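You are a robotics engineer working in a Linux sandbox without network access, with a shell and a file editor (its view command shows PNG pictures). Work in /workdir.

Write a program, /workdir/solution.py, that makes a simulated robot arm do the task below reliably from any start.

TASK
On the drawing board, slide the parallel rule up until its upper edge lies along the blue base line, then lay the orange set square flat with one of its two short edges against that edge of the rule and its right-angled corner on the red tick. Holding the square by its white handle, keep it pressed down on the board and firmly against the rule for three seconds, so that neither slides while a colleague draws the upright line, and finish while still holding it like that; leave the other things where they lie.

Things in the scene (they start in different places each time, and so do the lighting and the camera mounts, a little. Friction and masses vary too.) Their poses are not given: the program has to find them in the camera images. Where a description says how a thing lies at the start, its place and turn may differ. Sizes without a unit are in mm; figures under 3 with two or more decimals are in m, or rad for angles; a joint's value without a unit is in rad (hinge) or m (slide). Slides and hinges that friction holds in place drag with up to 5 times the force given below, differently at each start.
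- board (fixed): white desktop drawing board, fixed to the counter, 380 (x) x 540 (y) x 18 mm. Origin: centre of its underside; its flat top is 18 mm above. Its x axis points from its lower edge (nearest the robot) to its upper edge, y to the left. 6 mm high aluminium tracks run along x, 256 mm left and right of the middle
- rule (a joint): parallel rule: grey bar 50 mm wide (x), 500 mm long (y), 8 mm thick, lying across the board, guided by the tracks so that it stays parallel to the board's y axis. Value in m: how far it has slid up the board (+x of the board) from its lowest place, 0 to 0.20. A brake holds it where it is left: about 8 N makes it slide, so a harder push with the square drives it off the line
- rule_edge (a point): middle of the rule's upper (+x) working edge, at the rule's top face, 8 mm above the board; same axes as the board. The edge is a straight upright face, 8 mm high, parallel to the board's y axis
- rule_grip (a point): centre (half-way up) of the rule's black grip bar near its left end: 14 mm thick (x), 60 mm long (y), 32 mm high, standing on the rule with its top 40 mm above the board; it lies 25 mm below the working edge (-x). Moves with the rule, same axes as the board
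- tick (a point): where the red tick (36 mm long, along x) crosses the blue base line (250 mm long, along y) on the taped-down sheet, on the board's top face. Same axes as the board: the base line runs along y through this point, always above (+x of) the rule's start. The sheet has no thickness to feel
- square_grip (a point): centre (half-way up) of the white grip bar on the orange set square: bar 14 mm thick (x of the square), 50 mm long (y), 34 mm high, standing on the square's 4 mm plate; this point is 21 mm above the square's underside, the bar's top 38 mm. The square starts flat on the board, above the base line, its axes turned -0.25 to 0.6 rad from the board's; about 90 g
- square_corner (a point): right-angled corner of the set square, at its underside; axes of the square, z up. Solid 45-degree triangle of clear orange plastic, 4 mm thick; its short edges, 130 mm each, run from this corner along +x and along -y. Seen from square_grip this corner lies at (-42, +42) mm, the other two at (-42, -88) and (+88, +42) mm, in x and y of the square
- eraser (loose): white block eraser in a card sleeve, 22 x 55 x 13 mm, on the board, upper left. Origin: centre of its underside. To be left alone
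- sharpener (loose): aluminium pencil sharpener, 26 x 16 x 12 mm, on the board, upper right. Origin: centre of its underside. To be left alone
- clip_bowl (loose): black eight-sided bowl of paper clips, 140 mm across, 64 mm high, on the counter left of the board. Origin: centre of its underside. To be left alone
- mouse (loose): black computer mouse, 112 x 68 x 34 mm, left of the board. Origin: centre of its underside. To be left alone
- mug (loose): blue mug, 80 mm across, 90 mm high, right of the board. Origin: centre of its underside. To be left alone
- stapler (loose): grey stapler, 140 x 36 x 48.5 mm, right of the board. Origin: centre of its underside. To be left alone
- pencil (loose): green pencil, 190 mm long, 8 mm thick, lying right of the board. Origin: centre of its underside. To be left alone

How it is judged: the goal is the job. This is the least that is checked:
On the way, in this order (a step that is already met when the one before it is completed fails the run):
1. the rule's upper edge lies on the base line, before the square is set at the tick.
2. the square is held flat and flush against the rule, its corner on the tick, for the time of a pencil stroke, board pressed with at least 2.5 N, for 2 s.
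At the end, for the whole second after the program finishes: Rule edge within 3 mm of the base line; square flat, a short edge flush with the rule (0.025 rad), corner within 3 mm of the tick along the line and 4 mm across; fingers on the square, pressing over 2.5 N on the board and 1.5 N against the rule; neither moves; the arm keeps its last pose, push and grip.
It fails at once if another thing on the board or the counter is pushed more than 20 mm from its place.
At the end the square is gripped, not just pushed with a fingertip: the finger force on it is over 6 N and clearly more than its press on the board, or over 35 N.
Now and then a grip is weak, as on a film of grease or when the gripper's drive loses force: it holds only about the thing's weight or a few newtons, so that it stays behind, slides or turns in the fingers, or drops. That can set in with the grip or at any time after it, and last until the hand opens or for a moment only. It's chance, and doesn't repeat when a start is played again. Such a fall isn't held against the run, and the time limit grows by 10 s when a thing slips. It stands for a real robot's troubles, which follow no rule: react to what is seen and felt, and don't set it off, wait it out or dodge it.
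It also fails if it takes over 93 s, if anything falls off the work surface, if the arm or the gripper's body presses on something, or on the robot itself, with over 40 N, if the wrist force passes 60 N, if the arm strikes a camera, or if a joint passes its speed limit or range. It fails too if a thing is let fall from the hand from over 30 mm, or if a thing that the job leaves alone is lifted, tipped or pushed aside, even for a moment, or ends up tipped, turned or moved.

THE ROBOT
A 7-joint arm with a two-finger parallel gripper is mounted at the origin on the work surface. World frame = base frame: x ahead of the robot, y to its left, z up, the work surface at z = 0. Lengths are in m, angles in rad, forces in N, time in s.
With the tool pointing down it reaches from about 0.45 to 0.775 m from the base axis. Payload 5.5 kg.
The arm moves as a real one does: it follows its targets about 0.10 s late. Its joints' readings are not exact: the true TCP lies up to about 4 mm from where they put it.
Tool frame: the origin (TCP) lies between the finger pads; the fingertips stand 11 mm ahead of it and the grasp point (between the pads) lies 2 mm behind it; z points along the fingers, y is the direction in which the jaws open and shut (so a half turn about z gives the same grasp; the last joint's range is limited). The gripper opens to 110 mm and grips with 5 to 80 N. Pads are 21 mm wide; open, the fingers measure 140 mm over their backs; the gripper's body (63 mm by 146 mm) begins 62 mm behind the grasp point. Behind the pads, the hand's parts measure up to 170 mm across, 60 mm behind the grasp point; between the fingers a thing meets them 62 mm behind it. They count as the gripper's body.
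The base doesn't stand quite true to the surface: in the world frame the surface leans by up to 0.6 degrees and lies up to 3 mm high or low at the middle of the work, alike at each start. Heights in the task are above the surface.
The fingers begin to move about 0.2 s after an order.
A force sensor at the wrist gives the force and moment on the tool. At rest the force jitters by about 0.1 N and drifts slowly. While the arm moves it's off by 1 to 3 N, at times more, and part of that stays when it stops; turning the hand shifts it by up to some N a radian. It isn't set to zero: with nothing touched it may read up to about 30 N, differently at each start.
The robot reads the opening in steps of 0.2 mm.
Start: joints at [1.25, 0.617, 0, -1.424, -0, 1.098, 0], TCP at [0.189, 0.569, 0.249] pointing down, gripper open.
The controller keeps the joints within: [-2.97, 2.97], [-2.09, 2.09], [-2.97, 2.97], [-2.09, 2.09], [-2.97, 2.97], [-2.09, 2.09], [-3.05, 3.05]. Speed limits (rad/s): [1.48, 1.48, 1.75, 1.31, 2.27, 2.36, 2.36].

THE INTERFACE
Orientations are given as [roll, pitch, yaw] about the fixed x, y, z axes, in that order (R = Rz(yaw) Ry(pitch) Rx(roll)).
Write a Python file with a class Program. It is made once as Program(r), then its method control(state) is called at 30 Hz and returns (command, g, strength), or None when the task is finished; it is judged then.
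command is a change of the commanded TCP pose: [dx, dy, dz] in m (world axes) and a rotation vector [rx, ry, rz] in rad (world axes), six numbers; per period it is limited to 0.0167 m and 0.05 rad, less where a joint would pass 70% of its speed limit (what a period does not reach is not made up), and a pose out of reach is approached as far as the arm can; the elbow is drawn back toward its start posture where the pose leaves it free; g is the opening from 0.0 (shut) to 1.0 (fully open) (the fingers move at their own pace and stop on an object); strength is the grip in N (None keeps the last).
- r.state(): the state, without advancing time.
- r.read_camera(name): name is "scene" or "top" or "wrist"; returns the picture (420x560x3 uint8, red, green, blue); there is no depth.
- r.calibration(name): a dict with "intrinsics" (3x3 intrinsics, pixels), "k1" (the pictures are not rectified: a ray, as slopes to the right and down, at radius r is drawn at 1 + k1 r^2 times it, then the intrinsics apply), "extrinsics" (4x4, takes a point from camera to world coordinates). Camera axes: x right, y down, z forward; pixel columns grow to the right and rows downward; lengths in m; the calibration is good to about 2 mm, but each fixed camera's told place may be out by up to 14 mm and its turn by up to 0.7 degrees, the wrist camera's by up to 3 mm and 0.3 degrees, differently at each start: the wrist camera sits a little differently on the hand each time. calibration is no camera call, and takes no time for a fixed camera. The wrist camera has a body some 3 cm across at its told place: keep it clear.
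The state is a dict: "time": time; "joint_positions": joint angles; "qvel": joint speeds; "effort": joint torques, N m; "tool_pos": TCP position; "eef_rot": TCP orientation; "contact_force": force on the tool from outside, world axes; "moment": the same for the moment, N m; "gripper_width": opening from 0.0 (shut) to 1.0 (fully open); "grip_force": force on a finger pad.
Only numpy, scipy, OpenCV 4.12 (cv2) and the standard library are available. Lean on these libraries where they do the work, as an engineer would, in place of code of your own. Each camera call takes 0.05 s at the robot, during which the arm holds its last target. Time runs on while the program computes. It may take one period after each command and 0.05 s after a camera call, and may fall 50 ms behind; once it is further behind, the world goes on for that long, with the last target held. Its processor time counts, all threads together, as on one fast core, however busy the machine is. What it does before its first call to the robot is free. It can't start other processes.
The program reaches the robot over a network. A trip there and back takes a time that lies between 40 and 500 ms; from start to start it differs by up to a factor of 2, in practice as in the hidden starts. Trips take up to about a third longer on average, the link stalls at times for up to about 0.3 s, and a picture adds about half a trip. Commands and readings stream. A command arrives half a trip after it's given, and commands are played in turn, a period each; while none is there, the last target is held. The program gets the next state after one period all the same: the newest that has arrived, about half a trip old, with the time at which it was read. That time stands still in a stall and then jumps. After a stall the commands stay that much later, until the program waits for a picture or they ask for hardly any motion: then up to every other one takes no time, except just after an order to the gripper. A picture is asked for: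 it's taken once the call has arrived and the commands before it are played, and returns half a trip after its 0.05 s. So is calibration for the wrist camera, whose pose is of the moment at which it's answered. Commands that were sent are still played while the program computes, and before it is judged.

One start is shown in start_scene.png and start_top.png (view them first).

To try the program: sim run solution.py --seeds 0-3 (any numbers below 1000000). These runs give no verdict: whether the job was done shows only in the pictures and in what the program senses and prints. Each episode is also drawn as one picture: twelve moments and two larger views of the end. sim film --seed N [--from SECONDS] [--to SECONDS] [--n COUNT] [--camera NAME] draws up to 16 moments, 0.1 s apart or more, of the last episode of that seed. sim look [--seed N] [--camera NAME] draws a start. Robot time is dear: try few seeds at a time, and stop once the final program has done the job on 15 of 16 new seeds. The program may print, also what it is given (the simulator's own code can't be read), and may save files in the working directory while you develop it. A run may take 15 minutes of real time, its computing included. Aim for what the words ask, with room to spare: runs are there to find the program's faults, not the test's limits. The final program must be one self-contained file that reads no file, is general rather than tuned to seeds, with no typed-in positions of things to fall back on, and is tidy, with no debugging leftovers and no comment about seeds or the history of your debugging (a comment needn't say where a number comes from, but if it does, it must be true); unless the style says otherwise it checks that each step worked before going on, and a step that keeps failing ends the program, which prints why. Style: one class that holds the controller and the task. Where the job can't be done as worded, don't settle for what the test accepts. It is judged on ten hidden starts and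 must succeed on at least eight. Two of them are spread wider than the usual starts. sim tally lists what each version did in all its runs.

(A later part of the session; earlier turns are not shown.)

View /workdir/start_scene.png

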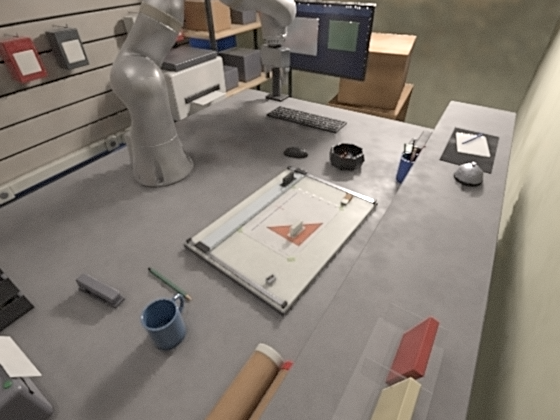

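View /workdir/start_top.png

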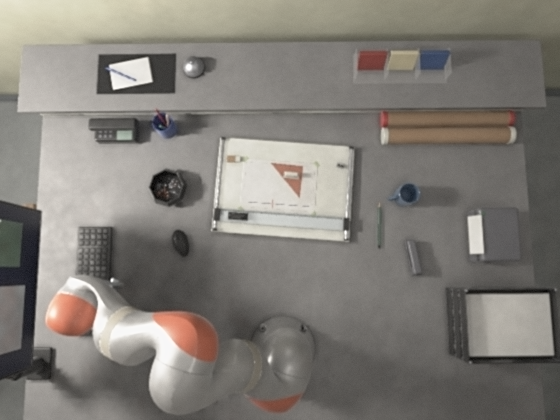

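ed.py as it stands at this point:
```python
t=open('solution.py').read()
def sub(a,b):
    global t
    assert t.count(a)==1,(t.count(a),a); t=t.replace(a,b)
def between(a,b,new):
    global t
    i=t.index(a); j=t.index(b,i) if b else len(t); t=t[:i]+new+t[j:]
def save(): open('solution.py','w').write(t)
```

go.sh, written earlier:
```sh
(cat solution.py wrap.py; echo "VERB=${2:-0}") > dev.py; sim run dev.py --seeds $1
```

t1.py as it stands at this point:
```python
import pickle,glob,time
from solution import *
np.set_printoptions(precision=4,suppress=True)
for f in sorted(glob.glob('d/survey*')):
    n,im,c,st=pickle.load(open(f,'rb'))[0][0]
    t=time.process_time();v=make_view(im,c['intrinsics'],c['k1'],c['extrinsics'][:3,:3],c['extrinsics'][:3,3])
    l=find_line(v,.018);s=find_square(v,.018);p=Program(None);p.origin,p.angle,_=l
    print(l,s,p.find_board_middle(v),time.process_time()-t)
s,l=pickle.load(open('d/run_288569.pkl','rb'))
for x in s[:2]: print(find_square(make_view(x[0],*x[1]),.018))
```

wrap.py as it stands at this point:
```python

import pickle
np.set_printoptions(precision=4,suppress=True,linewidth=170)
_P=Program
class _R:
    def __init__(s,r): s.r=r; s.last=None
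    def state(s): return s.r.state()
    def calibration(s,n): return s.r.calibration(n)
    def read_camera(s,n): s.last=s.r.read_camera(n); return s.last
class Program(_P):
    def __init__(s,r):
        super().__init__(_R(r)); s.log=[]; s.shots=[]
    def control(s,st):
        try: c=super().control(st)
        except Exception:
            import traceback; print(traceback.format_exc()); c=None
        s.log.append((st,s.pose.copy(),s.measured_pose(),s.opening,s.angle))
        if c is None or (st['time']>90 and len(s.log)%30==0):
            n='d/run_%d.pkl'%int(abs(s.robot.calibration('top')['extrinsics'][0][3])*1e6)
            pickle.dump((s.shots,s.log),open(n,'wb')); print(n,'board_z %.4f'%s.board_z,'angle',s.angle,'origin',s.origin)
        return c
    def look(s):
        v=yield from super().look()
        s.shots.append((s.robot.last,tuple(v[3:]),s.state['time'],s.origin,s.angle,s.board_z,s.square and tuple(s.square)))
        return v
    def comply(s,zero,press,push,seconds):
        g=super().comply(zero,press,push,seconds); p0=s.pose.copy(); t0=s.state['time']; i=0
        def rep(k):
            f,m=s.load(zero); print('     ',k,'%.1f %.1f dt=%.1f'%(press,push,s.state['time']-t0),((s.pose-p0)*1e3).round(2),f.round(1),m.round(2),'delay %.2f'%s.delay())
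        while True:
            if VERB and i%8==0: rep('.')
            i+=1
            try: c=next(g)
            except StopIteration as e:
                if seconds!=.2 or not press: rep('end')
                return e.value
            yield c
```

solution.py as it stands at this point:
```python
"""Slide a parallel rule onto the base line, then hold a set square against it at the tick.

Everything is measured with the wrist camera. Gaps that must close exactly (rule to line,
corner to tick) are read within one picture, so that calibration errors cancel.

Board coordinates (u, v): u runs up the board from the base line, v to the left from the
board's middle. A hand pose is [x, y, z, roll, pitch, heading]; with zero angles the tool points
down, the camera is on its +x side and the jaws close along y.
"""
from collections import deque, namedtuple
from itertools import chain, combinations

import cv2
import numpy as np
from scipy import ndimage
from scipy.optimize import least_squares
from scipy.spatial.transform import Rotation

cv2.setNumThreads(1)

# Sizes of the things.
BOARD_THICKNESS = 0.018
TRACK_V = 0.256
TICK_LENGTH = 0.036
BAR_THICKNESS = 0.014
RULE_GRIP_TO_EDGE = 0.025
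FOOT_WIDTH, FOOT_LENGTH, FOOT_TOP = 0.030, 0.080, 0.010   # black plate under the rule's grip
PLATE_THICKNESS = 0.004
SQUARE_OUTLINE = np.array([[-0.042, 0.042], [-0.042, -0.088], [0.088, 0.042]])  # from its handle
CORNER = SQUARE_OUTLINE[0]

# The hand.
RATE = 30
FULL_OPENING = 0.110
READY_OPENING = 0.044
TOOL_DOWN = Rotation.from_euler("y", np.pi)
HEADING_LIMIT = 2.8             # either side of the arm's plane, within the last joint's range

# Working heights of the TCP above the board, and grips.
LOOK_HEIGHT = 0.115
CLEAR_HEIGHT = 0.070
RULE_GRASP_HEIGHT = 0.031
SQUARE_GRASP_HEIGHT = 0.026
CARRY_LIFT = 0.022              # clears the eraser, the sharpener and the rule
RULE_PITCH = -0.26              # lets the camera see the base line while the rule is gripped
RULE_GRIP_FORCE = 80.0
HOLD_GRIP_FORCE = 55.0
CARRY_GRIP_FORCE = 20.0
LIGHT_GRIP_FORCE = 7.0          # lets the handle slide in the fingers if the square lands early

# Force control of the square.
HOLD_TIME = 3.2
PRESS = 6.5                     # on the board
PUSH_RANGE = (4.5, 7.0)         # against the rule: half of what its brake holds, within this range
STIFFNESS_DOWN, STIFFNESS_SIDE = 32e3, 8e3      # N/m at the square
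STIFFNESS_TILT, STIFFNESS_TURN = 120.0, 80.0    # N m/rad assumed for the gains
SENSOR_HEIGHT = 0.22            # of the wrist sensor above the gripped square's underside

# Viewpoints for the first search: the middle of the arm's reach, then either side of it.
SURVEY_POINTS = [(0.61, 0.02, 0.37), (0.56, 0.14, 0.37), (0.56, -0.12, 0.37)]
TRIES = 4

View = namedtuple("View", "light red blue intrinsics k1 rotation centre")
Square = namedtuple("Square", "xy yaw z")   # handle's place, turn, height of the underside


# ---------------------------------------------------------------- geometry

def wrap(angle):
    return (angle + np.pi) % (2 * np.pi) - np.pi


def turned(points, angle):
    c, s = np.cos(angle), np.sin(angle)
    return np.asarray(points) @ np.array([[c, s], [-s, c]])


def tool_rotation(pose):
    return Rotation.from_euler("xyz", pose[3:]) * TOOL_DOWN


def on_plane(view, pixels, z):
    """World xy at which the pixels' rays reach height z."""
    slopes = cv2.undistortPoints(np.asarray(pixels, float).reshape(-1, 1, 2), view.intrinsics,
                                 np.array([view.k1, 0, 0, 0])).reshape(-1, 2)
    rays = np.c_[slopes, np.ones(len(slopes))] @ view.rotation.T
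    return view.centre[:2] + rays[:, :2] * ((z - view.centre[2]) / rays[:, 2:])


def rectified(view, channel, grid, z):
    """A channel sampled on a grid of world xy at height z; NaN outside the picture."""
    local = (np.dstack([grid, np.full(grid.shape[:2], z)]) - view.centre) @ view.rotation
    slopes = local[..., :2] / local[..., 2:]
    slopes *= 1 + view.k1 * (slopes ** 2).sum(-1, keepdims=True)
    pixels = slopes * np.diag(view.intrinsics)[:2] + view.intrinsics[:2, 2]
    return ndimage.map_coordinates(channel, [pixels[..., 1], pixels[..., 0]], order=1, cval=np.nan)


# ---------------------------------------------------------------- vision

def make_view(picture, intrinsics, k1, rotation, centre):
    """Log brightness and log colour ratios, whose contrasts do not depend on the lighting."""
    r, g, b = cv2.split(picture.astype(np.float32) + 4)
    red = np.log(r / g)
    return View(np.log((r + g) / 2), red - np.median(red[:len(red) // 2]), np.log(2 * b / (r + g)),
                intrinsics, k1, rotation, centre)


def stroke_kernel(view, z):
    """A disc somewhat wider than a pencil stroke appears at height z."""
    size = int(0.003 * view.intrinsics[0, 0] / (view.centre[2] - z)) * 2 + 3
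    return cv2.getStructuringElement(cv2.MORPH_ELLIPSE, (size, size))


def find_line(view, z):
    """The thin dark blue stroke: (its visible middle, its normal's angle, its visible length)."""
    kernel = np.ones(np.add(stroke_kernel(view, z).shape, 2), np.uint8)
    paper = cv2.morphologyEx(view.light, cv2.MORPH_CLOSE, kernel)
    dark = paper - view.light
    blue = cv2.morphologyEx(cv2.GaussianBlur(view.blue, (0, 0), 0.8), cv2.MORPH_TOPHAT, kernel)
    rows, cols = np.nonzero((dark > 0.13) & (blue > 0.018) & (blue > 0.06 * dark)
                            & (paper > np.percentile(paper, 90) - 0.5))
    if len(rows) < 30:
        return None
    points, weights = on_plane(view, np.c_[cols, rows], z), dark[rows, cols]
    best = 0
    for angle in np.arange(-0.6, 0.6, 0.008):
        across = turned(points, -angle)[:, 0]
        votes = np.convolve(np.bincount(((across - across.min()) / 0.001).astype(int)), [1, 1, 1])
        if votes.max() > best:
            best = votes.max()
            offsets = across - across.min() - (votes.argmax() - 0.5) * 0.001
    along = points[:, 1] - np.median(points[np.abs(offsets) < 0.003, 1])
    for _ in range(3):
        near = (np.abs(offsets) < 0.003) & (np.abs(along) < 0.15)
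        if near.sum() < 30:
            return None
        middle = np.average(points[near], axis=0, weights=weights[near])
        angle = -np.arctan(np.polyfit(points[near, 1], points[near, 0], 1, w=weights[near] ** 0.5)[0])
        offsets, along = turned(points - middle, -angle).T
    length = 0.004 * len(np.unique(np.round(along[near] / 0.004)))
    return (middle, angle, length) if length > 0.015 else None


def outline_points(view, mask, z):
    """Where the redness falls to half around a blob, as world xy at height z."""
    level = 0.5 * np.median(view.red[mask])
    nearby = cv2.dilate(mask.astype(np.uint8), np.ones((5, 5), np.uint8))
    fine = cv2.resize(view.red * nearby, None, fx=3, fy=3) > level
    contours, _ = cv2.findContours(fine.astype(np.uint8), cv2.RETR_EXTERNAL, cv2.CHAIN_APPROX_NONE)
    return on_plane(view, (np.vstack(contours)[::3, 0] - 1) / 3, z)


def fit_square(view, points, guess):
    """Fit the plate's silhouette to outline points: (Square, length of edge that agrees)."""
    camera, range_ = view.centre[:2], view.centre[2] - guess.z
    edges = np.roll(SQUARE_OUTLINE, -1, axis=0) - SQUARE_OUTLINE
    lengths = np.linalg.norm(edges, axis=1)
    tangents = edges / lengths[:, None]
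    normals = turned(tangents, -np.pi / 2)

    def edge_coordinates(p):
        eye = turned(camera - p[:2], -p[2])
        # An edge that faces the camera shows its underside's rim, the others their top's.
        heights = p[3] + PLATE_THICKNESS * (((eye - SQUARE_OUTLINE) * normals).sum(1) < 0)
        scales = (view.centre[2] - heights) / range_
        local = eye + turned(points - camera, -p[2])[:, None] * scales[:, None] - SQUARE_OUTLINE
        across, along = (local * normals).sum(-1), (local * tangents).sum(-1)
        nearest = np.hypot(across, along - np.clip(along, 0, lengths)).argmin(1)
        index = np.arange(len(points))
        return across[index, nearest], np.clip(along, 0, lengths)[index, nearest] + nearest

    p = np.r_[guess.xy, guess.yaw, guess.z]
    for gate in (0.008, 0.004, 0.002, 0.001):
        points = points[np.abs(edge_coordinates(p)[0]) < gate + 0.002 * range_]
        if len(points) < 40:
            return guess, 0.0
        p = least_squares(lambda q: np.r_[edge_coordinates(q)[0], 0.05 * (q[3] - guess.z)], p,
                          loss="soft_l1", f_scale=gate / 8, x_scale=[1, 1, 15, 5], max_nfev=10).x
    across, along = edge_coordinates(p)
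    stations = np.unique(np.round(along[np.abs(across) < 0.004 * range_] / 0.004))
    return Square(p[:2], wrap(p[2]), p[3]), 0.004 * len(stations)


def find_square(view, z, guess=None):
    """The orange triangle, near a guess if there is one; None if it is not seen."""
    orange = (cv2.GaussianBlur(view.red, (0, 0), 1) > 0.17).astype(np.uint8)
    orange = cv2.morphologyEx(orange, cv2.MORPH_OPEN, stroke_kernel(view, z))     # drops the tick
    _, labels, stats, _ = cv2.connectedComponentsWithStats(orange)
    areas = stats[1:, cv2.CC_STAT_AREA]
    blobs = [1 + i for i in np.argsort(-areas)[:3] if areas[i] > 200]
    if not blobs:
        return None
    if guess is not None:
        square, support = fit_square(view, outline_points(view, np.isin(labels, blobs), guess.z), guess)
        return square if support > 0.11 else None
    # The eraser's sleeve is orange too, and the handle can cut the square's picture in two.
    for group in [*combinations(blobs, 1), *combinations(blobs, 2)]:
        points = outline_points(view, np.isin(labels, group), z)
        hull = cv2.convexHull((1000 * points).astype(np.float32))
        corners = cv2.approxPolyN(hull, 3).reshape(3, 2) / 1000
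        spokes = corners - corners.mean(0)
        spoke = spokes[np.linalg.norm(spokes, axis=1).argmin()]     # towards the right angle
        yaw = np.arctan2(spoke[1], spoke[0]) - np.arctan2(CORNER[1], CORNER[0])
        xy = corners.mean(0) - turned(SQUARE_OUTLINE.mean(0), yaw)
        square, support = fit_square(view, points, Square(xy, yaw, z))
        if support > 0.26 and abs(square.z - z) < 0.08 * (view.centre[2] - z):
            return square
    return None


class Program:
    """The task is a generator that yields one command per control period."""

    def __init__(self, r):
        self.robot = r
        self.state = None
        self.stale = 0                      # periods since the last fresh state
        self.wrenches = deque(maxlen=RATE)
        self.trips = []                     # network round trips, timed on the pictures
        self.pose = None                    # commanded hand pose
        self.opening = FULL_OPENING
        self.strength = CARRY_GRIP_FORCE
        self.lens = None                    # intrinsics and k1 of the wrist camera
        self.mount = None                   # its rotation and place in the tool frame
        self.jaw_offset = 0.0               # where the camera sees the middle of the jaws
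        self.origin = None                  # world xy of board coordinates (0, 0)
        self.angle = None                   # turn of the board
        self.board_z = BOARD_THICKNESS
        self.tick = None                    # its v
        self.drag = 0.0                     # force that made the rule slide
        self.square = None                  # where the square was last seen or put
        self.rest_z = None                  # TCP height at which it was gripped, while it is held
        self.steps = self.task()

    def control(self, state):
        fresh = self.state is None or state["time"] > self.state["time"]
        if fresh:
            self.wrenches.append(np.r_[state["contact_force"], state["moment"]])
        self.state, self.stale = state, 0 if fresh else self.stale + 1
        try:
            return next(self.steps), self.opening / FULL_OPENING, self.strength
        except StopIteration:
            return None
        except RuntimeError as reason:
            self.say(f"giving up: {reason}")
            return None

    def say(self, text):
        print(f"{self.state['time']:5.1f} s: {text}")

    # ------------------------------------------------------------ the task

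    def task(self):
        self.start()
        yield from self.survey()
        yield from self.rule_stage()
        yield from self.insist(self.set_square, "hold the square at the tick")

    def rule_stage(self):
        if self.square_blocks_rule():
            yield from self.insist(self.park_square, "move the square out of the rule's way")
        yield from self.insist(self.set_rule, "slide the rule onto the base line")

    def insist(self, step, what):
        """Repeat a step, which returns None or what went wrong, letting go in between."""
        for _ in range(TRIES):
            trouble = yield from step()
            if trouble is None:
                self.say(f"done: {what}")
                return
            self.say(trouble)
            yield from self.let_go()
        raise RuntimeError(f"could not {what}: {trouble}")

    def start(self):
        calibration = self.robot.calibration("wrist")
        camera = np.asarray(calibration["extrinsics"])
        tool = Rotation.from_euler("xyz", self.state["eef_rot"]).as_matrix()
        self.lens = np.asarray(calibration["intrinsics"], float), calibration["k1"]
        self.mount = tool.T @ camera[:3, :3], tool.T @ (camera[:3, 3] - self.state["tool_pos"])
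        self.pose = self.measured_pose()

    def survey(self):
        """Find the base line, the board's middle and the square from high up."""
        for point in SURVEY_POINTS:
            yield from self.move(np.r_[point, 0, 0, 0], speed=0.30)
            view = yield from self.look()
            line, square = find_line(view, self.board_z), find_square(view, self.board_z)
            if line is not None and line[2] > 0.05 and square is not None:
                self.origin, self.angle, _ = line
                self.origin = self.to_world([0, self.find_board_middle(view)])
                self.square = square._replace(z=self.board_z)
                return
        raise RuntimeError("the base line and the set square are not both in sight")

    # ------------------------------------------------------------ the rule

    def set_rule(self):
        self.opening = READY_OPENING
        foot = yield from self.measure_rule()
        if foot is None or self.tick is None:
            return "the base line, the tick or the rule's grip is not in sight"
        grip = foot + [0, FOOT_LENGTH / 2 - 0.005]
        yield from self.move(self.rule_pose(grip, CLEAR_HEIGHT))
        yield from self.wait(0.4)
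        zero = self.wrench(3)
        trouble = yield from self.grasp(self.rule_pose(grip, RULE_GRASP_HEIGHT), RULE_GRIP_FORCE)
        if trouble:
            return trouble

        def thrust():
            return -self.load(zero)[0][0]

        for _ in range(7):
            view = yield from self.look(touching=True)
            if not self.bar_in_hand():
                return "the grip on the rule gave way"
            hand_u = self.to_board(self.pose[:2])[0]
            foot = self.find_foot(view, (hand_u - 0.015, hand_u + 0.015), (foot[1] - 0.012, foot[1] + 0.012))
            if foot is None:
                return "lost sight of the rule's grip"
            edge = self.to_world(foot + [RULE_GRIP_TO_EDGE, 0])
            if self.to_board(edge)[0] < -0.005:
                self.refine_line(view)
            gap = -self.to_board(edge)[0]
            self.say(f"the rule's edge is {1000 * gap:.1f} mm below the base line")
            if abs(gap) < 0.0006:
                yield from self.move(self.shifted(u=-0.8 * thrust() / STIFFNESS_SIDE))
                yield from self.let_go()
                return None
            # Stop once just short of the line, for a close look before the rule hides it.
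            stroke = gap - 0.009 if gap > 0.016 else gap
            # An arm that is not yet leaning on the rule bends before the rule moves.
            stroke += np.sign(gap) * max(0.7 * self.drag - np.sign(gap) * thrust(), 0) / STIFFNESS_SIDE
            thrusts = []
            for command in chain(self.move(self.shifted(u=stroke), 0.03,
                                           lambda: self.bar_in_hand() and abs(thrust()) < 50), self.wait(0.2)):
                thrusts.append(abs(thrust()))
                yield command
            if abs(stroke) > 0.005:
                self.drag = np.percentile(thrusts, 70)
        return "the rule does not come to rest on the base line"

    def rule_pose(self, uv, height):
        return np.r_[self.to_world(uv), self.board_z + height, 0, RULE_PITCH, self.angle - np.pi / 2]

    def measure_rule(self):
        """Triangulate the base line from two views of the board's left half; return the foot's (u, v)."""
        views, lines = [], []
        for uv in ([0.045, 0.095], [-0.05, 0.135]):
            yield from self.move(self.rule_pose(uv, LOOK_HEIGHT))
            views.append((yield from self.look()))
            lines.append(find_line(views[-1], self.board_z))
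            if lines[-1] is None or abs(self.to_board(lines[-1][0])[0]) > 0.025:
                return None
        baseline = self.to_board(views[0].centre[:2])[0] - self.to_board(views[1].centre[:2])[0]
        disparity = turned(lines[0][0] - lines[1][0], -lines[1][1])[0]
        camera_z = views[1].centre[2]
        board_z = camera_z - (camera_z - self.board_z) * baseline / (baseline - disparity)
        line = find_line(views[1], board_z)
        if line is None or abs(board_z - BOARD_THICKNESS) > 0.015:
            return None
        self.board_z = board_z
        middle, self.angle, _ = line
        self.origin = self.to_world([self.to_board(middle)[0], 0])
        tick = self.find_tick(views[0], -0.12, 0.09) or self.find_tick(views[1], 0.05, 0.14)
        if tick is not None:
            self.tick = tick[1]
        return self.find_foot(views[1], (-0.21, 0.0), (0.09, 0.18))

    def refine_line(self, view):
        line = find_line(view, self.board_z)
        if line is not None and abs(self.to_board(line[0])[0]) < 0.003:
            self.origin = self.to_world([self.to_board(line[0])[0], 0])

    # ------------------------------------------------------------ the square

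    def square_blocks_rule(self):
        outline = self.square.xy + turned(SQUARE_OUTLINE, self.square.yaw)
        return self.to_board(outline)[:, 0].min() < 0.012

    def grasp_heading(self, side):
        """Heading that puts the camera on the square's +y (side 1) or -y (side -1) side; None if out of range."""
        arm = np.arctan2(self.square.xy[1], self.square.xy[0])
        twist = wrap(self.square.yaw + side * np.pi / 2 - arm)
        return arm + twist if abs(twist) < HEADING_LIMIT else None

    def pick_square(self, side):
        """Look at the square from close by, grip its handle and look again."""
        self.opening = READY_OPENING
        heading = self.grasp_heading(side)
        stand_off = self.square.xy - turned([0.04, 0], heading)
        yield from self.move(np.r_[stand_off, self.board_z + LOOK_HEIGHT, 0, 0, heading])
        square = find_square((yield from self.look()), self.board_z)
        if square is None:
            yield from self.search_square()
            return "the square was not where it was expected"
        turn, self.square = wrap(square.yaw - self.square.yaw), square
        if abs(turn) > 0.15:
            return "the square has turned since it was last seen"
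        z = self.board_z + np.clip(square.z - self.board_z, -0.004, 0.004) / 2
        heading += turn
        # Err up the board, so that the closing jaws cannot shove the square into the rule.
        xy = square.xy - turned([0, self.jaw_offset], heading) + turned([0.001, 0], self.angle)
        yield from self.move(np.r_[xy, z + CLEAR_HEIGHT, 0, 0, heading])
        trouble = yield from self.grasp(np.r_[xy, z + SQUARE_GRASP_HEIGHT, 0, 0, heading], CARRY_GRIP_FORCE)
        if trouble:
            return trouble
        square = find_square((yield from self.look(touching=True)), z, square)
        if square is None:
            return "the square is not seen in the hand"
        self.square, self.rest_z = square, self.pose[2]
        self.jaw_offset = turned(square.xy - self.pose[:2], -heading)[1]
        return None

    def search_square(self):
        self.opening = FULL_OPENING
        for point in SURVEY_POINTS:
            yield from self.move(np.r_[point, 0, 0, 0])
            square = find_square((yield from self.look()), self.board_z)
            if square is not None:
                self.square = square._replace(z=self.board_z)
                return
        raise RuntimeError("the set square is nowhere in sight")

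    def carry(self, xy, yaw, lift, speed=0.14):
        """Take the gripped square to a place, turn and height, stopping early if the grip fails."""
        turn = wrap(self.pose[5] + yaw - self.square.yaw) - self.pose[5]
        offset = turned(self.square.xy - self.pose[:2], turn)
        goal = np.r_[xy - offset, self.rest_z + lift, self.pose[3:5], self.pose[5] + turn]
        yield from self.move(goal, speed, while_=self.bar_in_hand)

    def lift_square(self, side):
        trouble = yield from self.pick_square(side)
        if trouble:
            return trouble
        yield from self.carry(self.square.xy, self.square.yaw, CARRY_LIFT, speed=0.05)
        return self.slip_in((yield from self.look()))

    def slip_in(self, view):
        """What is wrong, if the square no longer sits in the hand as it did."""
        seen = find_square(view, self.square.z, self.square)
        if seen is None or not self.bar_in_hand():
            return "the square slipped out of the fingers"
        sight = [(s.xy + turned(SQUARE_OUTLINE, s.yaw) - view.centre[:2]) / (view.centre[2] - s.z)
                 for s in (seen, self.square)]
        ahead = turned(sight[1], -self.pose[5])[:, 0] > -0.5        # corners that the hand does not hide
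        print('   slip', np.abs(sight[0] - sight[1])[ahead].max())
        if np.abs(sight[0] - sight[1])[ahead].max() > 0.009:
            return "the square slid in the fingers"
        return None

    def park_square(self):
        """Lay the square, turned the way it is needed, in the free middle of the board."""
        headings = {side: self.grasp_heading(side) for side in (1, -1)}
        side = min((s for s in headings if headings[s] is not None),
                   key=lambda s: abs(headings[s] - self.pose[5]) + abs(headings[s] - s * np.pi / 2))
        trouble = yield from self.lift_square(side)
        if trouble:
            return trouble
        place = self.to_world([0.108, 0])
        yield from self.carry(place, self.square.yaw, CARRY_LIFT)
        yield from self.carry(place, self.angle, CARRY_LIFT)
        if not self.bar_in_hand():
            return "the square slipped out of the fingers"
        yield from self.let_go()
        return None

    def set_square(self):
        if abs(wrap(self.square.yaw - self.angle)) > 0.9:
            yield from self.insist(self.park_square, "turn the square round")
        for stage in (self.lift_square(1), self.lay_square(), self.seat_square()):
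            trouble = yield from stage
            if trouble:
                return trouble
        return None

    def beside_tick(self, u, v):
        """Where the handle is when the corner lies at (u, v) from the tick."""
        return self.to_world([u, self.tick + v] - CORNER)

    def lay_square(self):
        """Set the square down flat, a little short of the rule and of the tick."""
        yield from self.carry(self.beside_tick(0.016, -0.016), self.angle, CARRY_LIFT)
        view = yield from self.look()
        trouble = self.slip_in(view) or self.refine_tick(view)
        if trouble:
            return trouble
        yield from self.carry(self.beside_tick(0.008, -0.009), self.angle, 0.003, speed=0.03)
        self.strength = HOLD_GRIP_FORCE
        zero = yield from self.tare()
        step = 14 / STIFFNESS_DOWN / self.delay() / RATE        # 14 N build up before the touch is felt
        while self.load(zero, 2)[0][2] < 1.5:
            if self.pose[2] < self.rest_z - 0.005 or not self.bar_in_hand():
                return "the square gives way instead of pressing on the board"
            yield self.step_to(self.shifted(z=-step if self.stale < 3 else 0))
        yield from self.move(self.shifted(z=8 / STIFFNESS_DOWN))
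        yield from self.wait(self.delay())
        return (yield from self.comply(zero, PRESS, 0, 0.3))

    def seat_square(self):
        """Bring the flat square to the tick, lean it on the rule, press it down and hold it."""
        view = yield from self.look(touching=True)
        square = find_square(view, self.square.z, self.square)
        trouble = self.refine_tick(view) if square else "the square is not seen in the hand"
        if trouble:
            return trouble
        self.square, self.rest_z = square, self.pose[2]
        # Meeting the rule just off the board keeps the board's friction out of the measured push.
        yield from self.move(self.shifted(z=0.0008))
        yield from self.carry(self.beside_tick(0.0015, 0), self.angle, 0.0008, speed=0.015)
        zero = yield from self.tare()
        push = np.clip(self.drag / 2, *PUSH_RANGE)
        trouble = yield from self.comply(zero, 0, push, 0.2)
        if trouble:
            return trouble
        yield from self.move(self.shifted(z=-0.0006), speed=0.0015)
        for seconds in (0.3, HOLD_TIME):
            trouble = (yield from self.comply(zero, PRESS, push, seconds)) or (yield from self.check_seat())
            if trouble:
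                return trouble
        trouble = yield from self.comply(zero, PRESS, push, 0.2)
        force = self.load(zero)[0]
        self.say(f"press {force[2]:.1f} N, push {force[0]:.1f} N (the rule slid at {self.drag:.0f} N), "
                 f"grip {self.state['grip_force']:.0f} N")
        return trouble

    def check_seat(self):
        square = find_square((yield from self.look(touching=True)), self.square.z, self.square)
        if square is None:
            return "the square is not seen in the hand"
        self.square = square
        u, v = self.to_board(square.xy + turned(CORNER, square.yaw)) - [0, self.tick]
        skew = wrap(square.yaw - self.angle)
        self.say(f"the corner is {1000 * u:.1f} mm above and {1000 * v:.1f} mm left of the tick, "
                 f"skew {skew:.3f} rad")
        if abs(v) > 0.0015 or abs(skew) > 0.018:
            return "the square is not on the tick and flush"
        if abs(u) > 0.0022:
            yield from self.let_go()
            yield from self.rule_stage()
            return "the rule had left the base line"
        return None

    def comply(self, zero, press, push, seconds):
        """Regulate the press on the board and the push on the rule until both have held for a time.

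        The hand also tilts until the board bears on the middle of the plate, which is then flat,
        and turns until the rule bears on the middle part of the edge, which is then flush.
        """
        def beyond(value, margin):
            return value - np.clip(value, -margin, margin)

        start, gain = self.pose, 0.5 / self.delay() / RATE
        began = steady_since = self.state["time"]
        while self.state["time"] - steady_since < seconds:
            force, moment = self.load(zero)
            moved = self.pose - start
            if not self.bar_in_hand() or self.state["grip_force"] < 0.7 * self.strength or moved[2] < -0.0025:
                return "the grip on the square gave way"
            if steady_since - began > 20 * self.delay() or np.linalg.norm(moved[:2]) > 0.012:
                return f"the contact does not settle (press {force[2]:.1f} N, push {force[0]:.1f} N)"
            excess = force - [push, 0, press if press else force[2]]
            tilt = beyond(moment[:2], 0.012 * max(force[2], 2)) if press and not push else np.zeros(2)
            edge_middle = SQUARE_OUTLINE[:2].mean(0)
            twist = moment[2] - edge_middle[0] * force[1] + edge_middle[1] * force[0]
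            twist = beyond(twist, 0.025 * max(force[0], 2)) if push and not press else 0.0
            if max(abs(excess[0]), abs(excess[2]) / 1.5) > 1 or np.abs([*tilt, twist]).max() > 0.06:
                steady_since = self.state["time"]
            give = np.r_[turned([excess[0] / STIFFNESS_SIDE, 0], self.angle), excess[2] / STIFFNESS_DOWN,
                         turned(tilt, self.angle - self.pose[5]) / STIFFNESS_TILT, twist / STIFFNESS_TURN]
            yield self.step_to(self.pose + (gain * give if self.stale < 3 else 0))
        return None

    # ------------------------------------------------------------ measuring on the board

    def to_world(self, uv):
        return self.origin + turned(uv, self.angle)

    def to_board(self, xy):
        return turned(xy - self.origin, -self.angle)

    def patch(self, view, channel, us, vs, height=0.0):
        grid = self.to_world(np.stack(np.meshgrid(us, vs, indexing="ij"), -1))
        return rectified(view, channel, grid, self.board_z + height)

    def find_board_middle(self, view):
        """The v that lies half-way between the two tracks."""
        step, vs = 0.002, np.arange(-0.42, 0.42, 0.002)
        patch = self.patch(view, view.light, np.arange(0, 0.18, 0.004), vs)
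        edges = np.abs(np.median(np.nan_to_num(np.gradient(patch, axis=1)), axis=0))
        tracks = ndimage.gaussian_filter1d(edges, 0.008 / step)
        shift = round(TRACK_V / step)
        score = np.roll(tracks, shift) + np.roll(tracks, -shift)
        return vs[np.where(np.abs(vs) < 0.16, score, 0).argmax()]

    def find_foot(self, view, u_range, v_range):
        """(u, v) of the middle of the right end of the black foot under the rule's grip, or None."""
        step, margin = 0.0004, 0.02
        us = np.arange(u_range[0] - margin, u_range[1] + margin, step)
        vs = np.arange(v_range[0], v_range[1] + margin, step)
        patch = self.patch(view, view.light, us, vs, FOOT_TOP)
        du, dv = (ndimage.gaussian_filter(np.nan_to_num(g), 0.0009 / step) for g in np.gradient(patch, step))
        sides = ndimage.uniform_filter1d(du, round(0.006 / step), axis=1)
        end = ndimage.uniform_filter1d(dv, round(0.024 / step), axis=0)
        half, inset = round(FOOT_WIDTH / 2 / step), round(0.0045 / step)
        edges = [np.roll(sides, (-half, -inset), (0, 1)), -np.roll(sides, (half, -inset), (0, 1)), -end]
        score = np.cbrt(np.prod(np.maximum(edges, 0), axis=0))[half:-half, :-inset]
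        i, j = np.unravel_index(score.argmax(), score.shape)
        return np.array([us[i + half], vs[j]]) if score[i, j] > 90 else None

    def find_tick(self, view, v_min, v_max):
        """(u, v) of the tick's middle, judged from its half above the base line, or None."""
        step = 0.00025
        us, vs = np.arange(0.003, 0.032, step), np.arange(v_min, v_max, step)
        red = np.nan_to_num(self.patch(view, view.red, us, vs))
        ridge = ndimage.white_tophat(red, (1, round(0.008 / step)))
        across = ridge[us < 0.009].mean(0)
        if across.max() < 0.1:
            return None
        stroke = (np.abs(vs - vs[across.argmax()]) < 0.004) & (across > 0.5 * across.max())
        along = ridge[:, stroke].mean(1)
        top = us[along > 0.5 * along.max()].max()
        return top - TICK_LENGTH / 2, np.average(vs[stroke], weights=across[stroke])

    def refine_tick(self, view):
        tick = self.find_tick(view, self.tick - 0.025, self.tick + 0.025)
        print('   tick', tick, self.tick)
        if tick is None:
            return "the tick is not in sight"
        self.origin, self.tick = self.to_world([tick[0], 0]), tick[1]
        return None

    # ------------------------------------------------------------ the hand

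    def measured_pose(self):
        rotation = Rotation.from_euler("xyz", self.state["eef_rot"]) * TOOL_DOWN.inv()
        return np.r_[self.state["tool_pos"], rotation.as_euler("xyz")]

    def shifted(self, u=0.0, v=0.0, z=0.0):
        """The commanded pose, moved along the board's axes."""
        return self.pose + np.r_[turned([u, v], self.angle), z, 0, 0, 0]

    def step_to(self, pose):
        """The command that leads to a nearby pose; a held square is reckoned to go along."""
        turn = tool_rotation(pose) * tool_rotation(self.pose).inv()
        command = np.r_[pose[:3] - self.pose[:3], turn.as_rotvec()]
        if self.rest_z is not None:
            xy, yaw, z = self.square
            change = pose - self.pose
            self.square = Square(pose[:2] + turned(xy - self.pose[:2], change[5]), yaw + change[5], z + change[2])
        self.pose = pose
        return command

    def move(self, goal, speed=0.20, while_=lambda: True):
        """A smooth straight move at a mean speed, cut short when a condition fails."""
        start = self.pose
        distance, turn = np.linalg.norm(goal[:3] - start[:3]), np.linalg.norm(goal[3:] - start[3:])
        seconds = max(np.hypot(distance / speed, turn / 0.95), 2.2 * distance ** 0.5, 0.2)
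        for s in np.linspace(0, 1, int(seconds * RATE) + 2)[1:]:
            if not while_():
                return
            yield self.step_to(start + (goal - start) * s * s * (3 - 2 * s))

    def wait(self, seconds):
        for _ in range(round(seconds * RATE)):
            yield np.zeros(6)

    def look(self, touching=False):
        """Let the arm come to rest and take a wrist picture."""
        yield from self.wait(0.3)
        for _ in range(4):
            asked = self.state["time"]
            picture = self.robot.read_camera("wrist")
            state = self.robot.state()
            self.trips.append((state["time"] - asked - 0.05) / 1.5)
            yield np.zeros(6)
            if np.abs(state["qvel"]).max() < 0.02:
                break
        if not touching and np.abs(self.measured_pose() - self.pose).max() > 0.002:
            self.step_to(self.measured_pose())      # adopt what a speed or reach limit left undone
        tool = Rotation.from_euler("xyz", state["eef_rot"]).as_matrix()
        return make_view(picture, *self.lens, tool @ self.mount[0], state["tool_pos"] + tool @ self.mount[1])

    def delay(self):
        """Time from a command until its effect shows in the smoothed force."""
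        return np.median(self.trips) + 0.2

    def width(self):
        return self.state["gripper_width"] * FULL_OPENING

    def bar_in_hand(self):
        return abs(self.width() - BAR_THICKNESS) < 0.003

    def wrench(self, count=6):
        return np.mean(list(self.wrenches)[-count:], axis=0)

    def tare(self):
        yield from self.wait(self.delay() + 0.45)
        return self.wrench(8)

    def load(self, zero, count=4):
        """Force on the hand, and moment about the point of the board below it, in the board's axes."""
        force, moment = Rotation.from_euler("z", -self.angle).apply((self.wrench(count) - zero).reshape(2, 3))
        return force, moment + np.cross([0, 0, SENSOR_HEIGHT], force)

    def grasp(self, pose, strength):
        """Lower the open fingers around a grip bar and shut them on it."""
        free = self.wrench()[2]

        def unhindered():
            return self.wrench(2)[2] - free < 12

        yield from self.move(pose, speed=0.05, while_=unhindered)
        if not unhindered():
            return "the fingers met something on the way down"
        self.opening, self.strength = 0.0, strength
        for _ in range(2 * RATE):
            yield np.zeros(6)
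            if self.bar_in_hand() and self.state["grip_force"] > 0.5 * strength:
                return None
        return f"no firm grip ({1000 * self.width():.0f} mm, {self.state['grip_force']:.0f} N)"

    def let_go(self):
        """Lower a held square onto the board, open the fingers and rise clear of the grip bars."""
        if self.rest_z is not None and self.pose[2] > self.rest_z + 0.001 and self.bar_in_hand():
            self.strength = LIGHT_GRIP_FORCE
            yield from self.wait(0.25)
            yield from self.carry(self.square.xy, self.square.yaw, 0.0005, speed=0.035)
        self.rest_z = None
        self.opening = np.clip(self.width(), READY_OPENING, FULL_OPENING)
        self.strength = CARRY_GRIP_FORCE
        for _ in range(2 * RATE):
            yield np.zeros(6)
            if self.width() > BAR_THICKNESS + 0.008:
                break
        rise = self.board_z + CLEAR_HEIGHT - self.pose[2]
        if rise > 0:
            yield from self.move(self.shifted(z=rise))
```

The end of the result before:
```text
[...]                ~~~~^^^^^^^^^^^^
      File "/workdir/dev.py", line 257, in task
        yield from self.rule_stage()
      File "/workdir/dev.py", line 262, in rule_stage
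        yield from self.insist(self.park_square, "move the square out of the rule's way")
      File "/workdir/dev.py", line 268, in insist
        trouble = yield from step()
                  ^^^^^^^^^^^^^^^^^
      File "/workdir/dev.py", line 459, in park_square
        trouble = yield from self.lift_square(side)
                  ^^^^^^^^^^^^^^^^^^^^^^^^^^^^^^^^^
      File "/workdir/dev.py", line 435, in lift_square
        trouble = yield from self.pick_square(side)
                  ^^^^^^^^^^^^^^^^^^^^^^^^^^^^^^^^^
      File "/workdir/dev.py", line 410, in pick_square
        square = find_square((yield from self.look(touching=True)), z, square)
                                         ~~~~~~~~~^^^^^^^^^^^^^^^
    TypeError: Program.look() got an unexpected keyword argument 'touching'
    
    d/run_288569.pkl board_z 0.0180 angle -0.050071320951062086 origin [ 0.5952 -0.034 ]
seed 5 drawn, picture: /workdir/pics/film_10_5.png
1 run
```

```bash
cd /workdir; sed -i 's/def look(s):/def look(s,**k):/; s/super().look()/super().look(**k)/' wrap.py; cat > t2.py <<'E'
import pickle,glob,time
import solution as S
from solution import *
np.set_printoptions(precision=4,suppress=True)
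f0=S.fit_square
def f(v,p,g):
    r=f0(v,p,g);print('  ',g,'->',r);return r
S.fit_square=f
s,l=pickle.load(open('d/run_288569.pkl','rb'))
for x in s: print(find_square(make_view(x[0],*x[1]),.018))
out=[]
for fn in sorted(glob.glob('d/survey*')):
    n,im,c,st=pickle.load(open(fn,'rb'))[0][0]
    view=make_view(im,c['intrinsics'],c['k1'],c['extrinsics'][:3,:3],c['extrinsics'][:3,3]);z=.018
    kernel = np.ones((7,7), np.uint8)
    paper = cv2.morphologyEx(view.light, cv2.MORPH_CLOSE, kernel)
    dark = paper - view.light
    blue = cv2.morphologyEx(cv2.GaussianBlur(view.blue, (0, 0), 0.8), cv2.MORPH_TOPHAT, np.ones((9,9)))
    m=(dark > 0.13) & (blue > 0.018) & (blue > 0.06 * dark)& (paper > np.percentile(paper, 90) - 0.5)
    out.append(np.clip(np.dstack([blue*4000,dark*400,m*255]),0,255).astype('u1')[:330])
cv2.imwrite('m.png',np.vstack([np.hstack(out[:3]),np.hstack(out[3:])]))
E
python3 t2.py | sed 's/np.float64//g'
```

View /workdir/m.png

```text
   Square(xy=array([0.639 , 0.0087]), yaw=(-3.1097446620444567), z=0.018) -> (Square(xy=array([0.643 , 0.0098]), yaw=(-3.1366843458766693), z=(0.009757511414317088)), 0.432)
Square(xy=array([0.643 , 0.0098]), yaw=(-3.1366843458766693), z=(0.009757511414317088))
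   Square(xy=array([0.6371, 0.0071]), yaw=(-3.073249036071709), z=0.018) -> (Square(xy=array([0.6418, 0.0076]), yaw=(-3.137085114158071), z=(0.014705445541040207)), 0.212)
None
   Square(xy=array([0.6367, 0.0082]), yaw=(-3.0407412588576586), z=0.018) -> (Square(xy=array([0.6427, 0.0097]), yaw=(-3.1366919486755322), z=(0.00995982151147818)), 0.356)
Square(xy=array([0.6427, 0.0097]), yaw=(-3.1366919486755322), z=(0.00995982151147818))
   Square(xy=array([0.6371, 0.0072]), yaw=(-3.0805463135222704), z=0.018) -> (Square(xy=array([0.6417, 0.0075]), yaw=(-3.1377458606888085), z=(0.015009107617649493)), 0.428)
Square(xy=array([0.6417, 0.0075]), yaw=(-3.1377458606888085), z=(0.015009107617649493))
```

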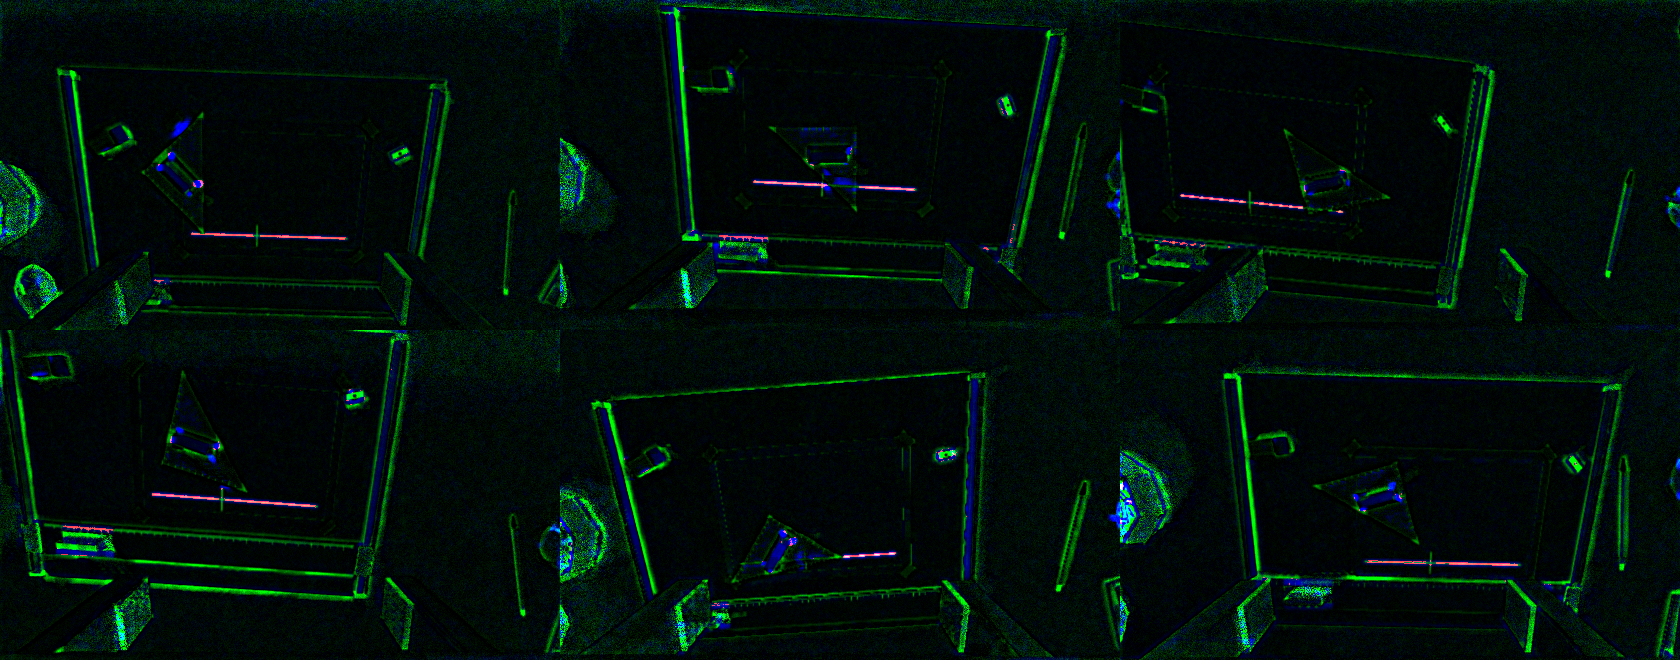

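```bash
cd /workdir; python3 - <<'E'
from ed import *
between('def stroke_kernel','    if len(rows) < 30','''def kernel_size(view, z, width):
    """An odd number of pixels that spans a width at height z, blur included."""
    return int(width / 2 * view.intrinsics[0, 0] / (view.centre[2] - z)) * 2 + 3


def find_line(view, z):
    """The thin dark blue stroke: (its visible middle, its normal's angle, its visible length)."""
    stroke, halo, margin = (np.ones((kernel_size(view, z, w),) * 2, np.uint8) for w in (0.007, 0.011, 0.030))
    paper = cv2.morphologyEx(view.light, cv2.MORPH_CLOSE, stroke)
    dark = paper - view.light
    blue = cv2.morphologyEx(cv2.GaussianBlur(view.blue, (0, 0), 0.8), cv2.MORPH_TOPHAT, halo)
    white = np.percentile(paper, 90)
    # The bluish rule looks like a stroke where it runs past its black grip.
    on_paper = (paper > white - 0.5) & (cv2.erode(paper, margin) > white - 0.75)
    rows, cols = np.nonzero(on_paper & (dark > 0.13) & (blue > np.maximum(0.018, 0.06 * dark)))
''')
sub('''    orange = cv2.morphologyEx(orange, cv2.MORPH_OPEN, stroke_kernel(view, z))     # drops the tick
''','''    disc = cv2.getStructuringElement(cv2.MORPH_ELLIPSE, (kernel_size(view, z, 0.006),) * 2)
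    orange = cv2.morphologyEx(orange, cv2.MORPH_OPEN, disc)         # drops the tick
''')
sub('''        hull = cv2.convexHull((1000 * points).astype(np.float32))
        corners = cv2.approxPolyN(hull, 3).reshape(3, 2) / 1000
''','''        hull = cv2.convexHull((1000 * points).astype(np.int32))
        corners = cv2.minEnclosingTriangle(hull)[1].reshape(3, 2) / 1000
''')
sub('def edge_coordinates(p):','def edge_coordinates(p, points):')
between('        points = points[np.abs(edge_co','    stations =','''        near = outline[np.abs(edge_coordinates(p, outline)[0]) < gate + 0.002 * range_]
        if len(near) < 40:
            return guess, 0.0
        p = least_squares(lambda q: np.r_[edge_coordinates(q, near)[0], 0.05 * (q[3] - guess.z)], p,
                          loss="soft_l1", f_scale=gate / 8, x_scale=[1, 1, 15, 5], max_nfev=10).x
    across, along = edge_coordinates(p, outline)
''')
sub('def fit_square(view, points, guess)','def fit_square(view, outline, guess)')
save()
E
python3 t1.py | sed 's/np.float64//g' && sh go.sh 5 1
```

```text
(array([0.5148, 0.0081]), (-0.03331187124534128), 0.244) Square(xy=array([0.6138, 0.145 ]), yaw=(-0.844792551872994), z=(0.012125591218730717)) 0.028000000000000413 0.04540738300000002
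(array([0.5971, 0.0045]), (-0.050146233423675655), 0.20400000000000001) Square(xy=array([0.6428, 0.01  ]), yaw=(-3.135906403431694), z=(0.00964197310044743)) -0.037999999999999645 0.03572479500000003
(array([0.5713, 0.2353]), (-0.1058693871703189), 0.188) Square(xy=array([0.6012, 0.1058]), yaw=(0.19655632629459951), z=(0.011012253169167503)) -0.08999999999999969 0.05751059700000005
(array([0.6205, 0.0605]), (-0.07417667083702849), 0.244) Square(xy=array([0.7009, 0.1153]), yaw=(-0.315736511857601), z=(0.012102383424022808)) 0.04600000000000043 0.030744899000000103
(array([ 0.5334, -0.052 ]), (0.06883610521229722), 0.092) Square(xy=array([0.538 , 0.0906]), yaw=(-2.1174347981049007), z=(0.008782419592586369)) 0.10200000000000048 0.030829277999999904
(array([ 0.5196, -0.0853]), (-0.023742911644545048), 0.23600000000000002) Square(xy=array([0.6247, 0.0277]), yaw=(-2.8756900996685233), z=(0.011058231577177382)) 0.05000000000000043 0.028456349000000047
Square(xy=array([0.643 , 0.0098]), yaw=(-3.136684345874395), z=(0.009757511414107174))
Square(xy=array([0.6418, 0.0076]), yaw=(-3.13716116001308), z=(0.015001226554078846))
seed 5: stopped at 24.42 s: the force at the wrist passed 60 N (24.42 s)
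  peaks (forces smoothed over 0.04 s; joint_speed as a share of its limit): {'wrist_N': 67.97, 'joint_speed': 0.62}
  printed:
       slip 0.0014755315016706794
     16.3 s: done: move the square out of the rule's way
seed 5 drawn, picture: /workdir/pics/film_11_5.png
1 run
```

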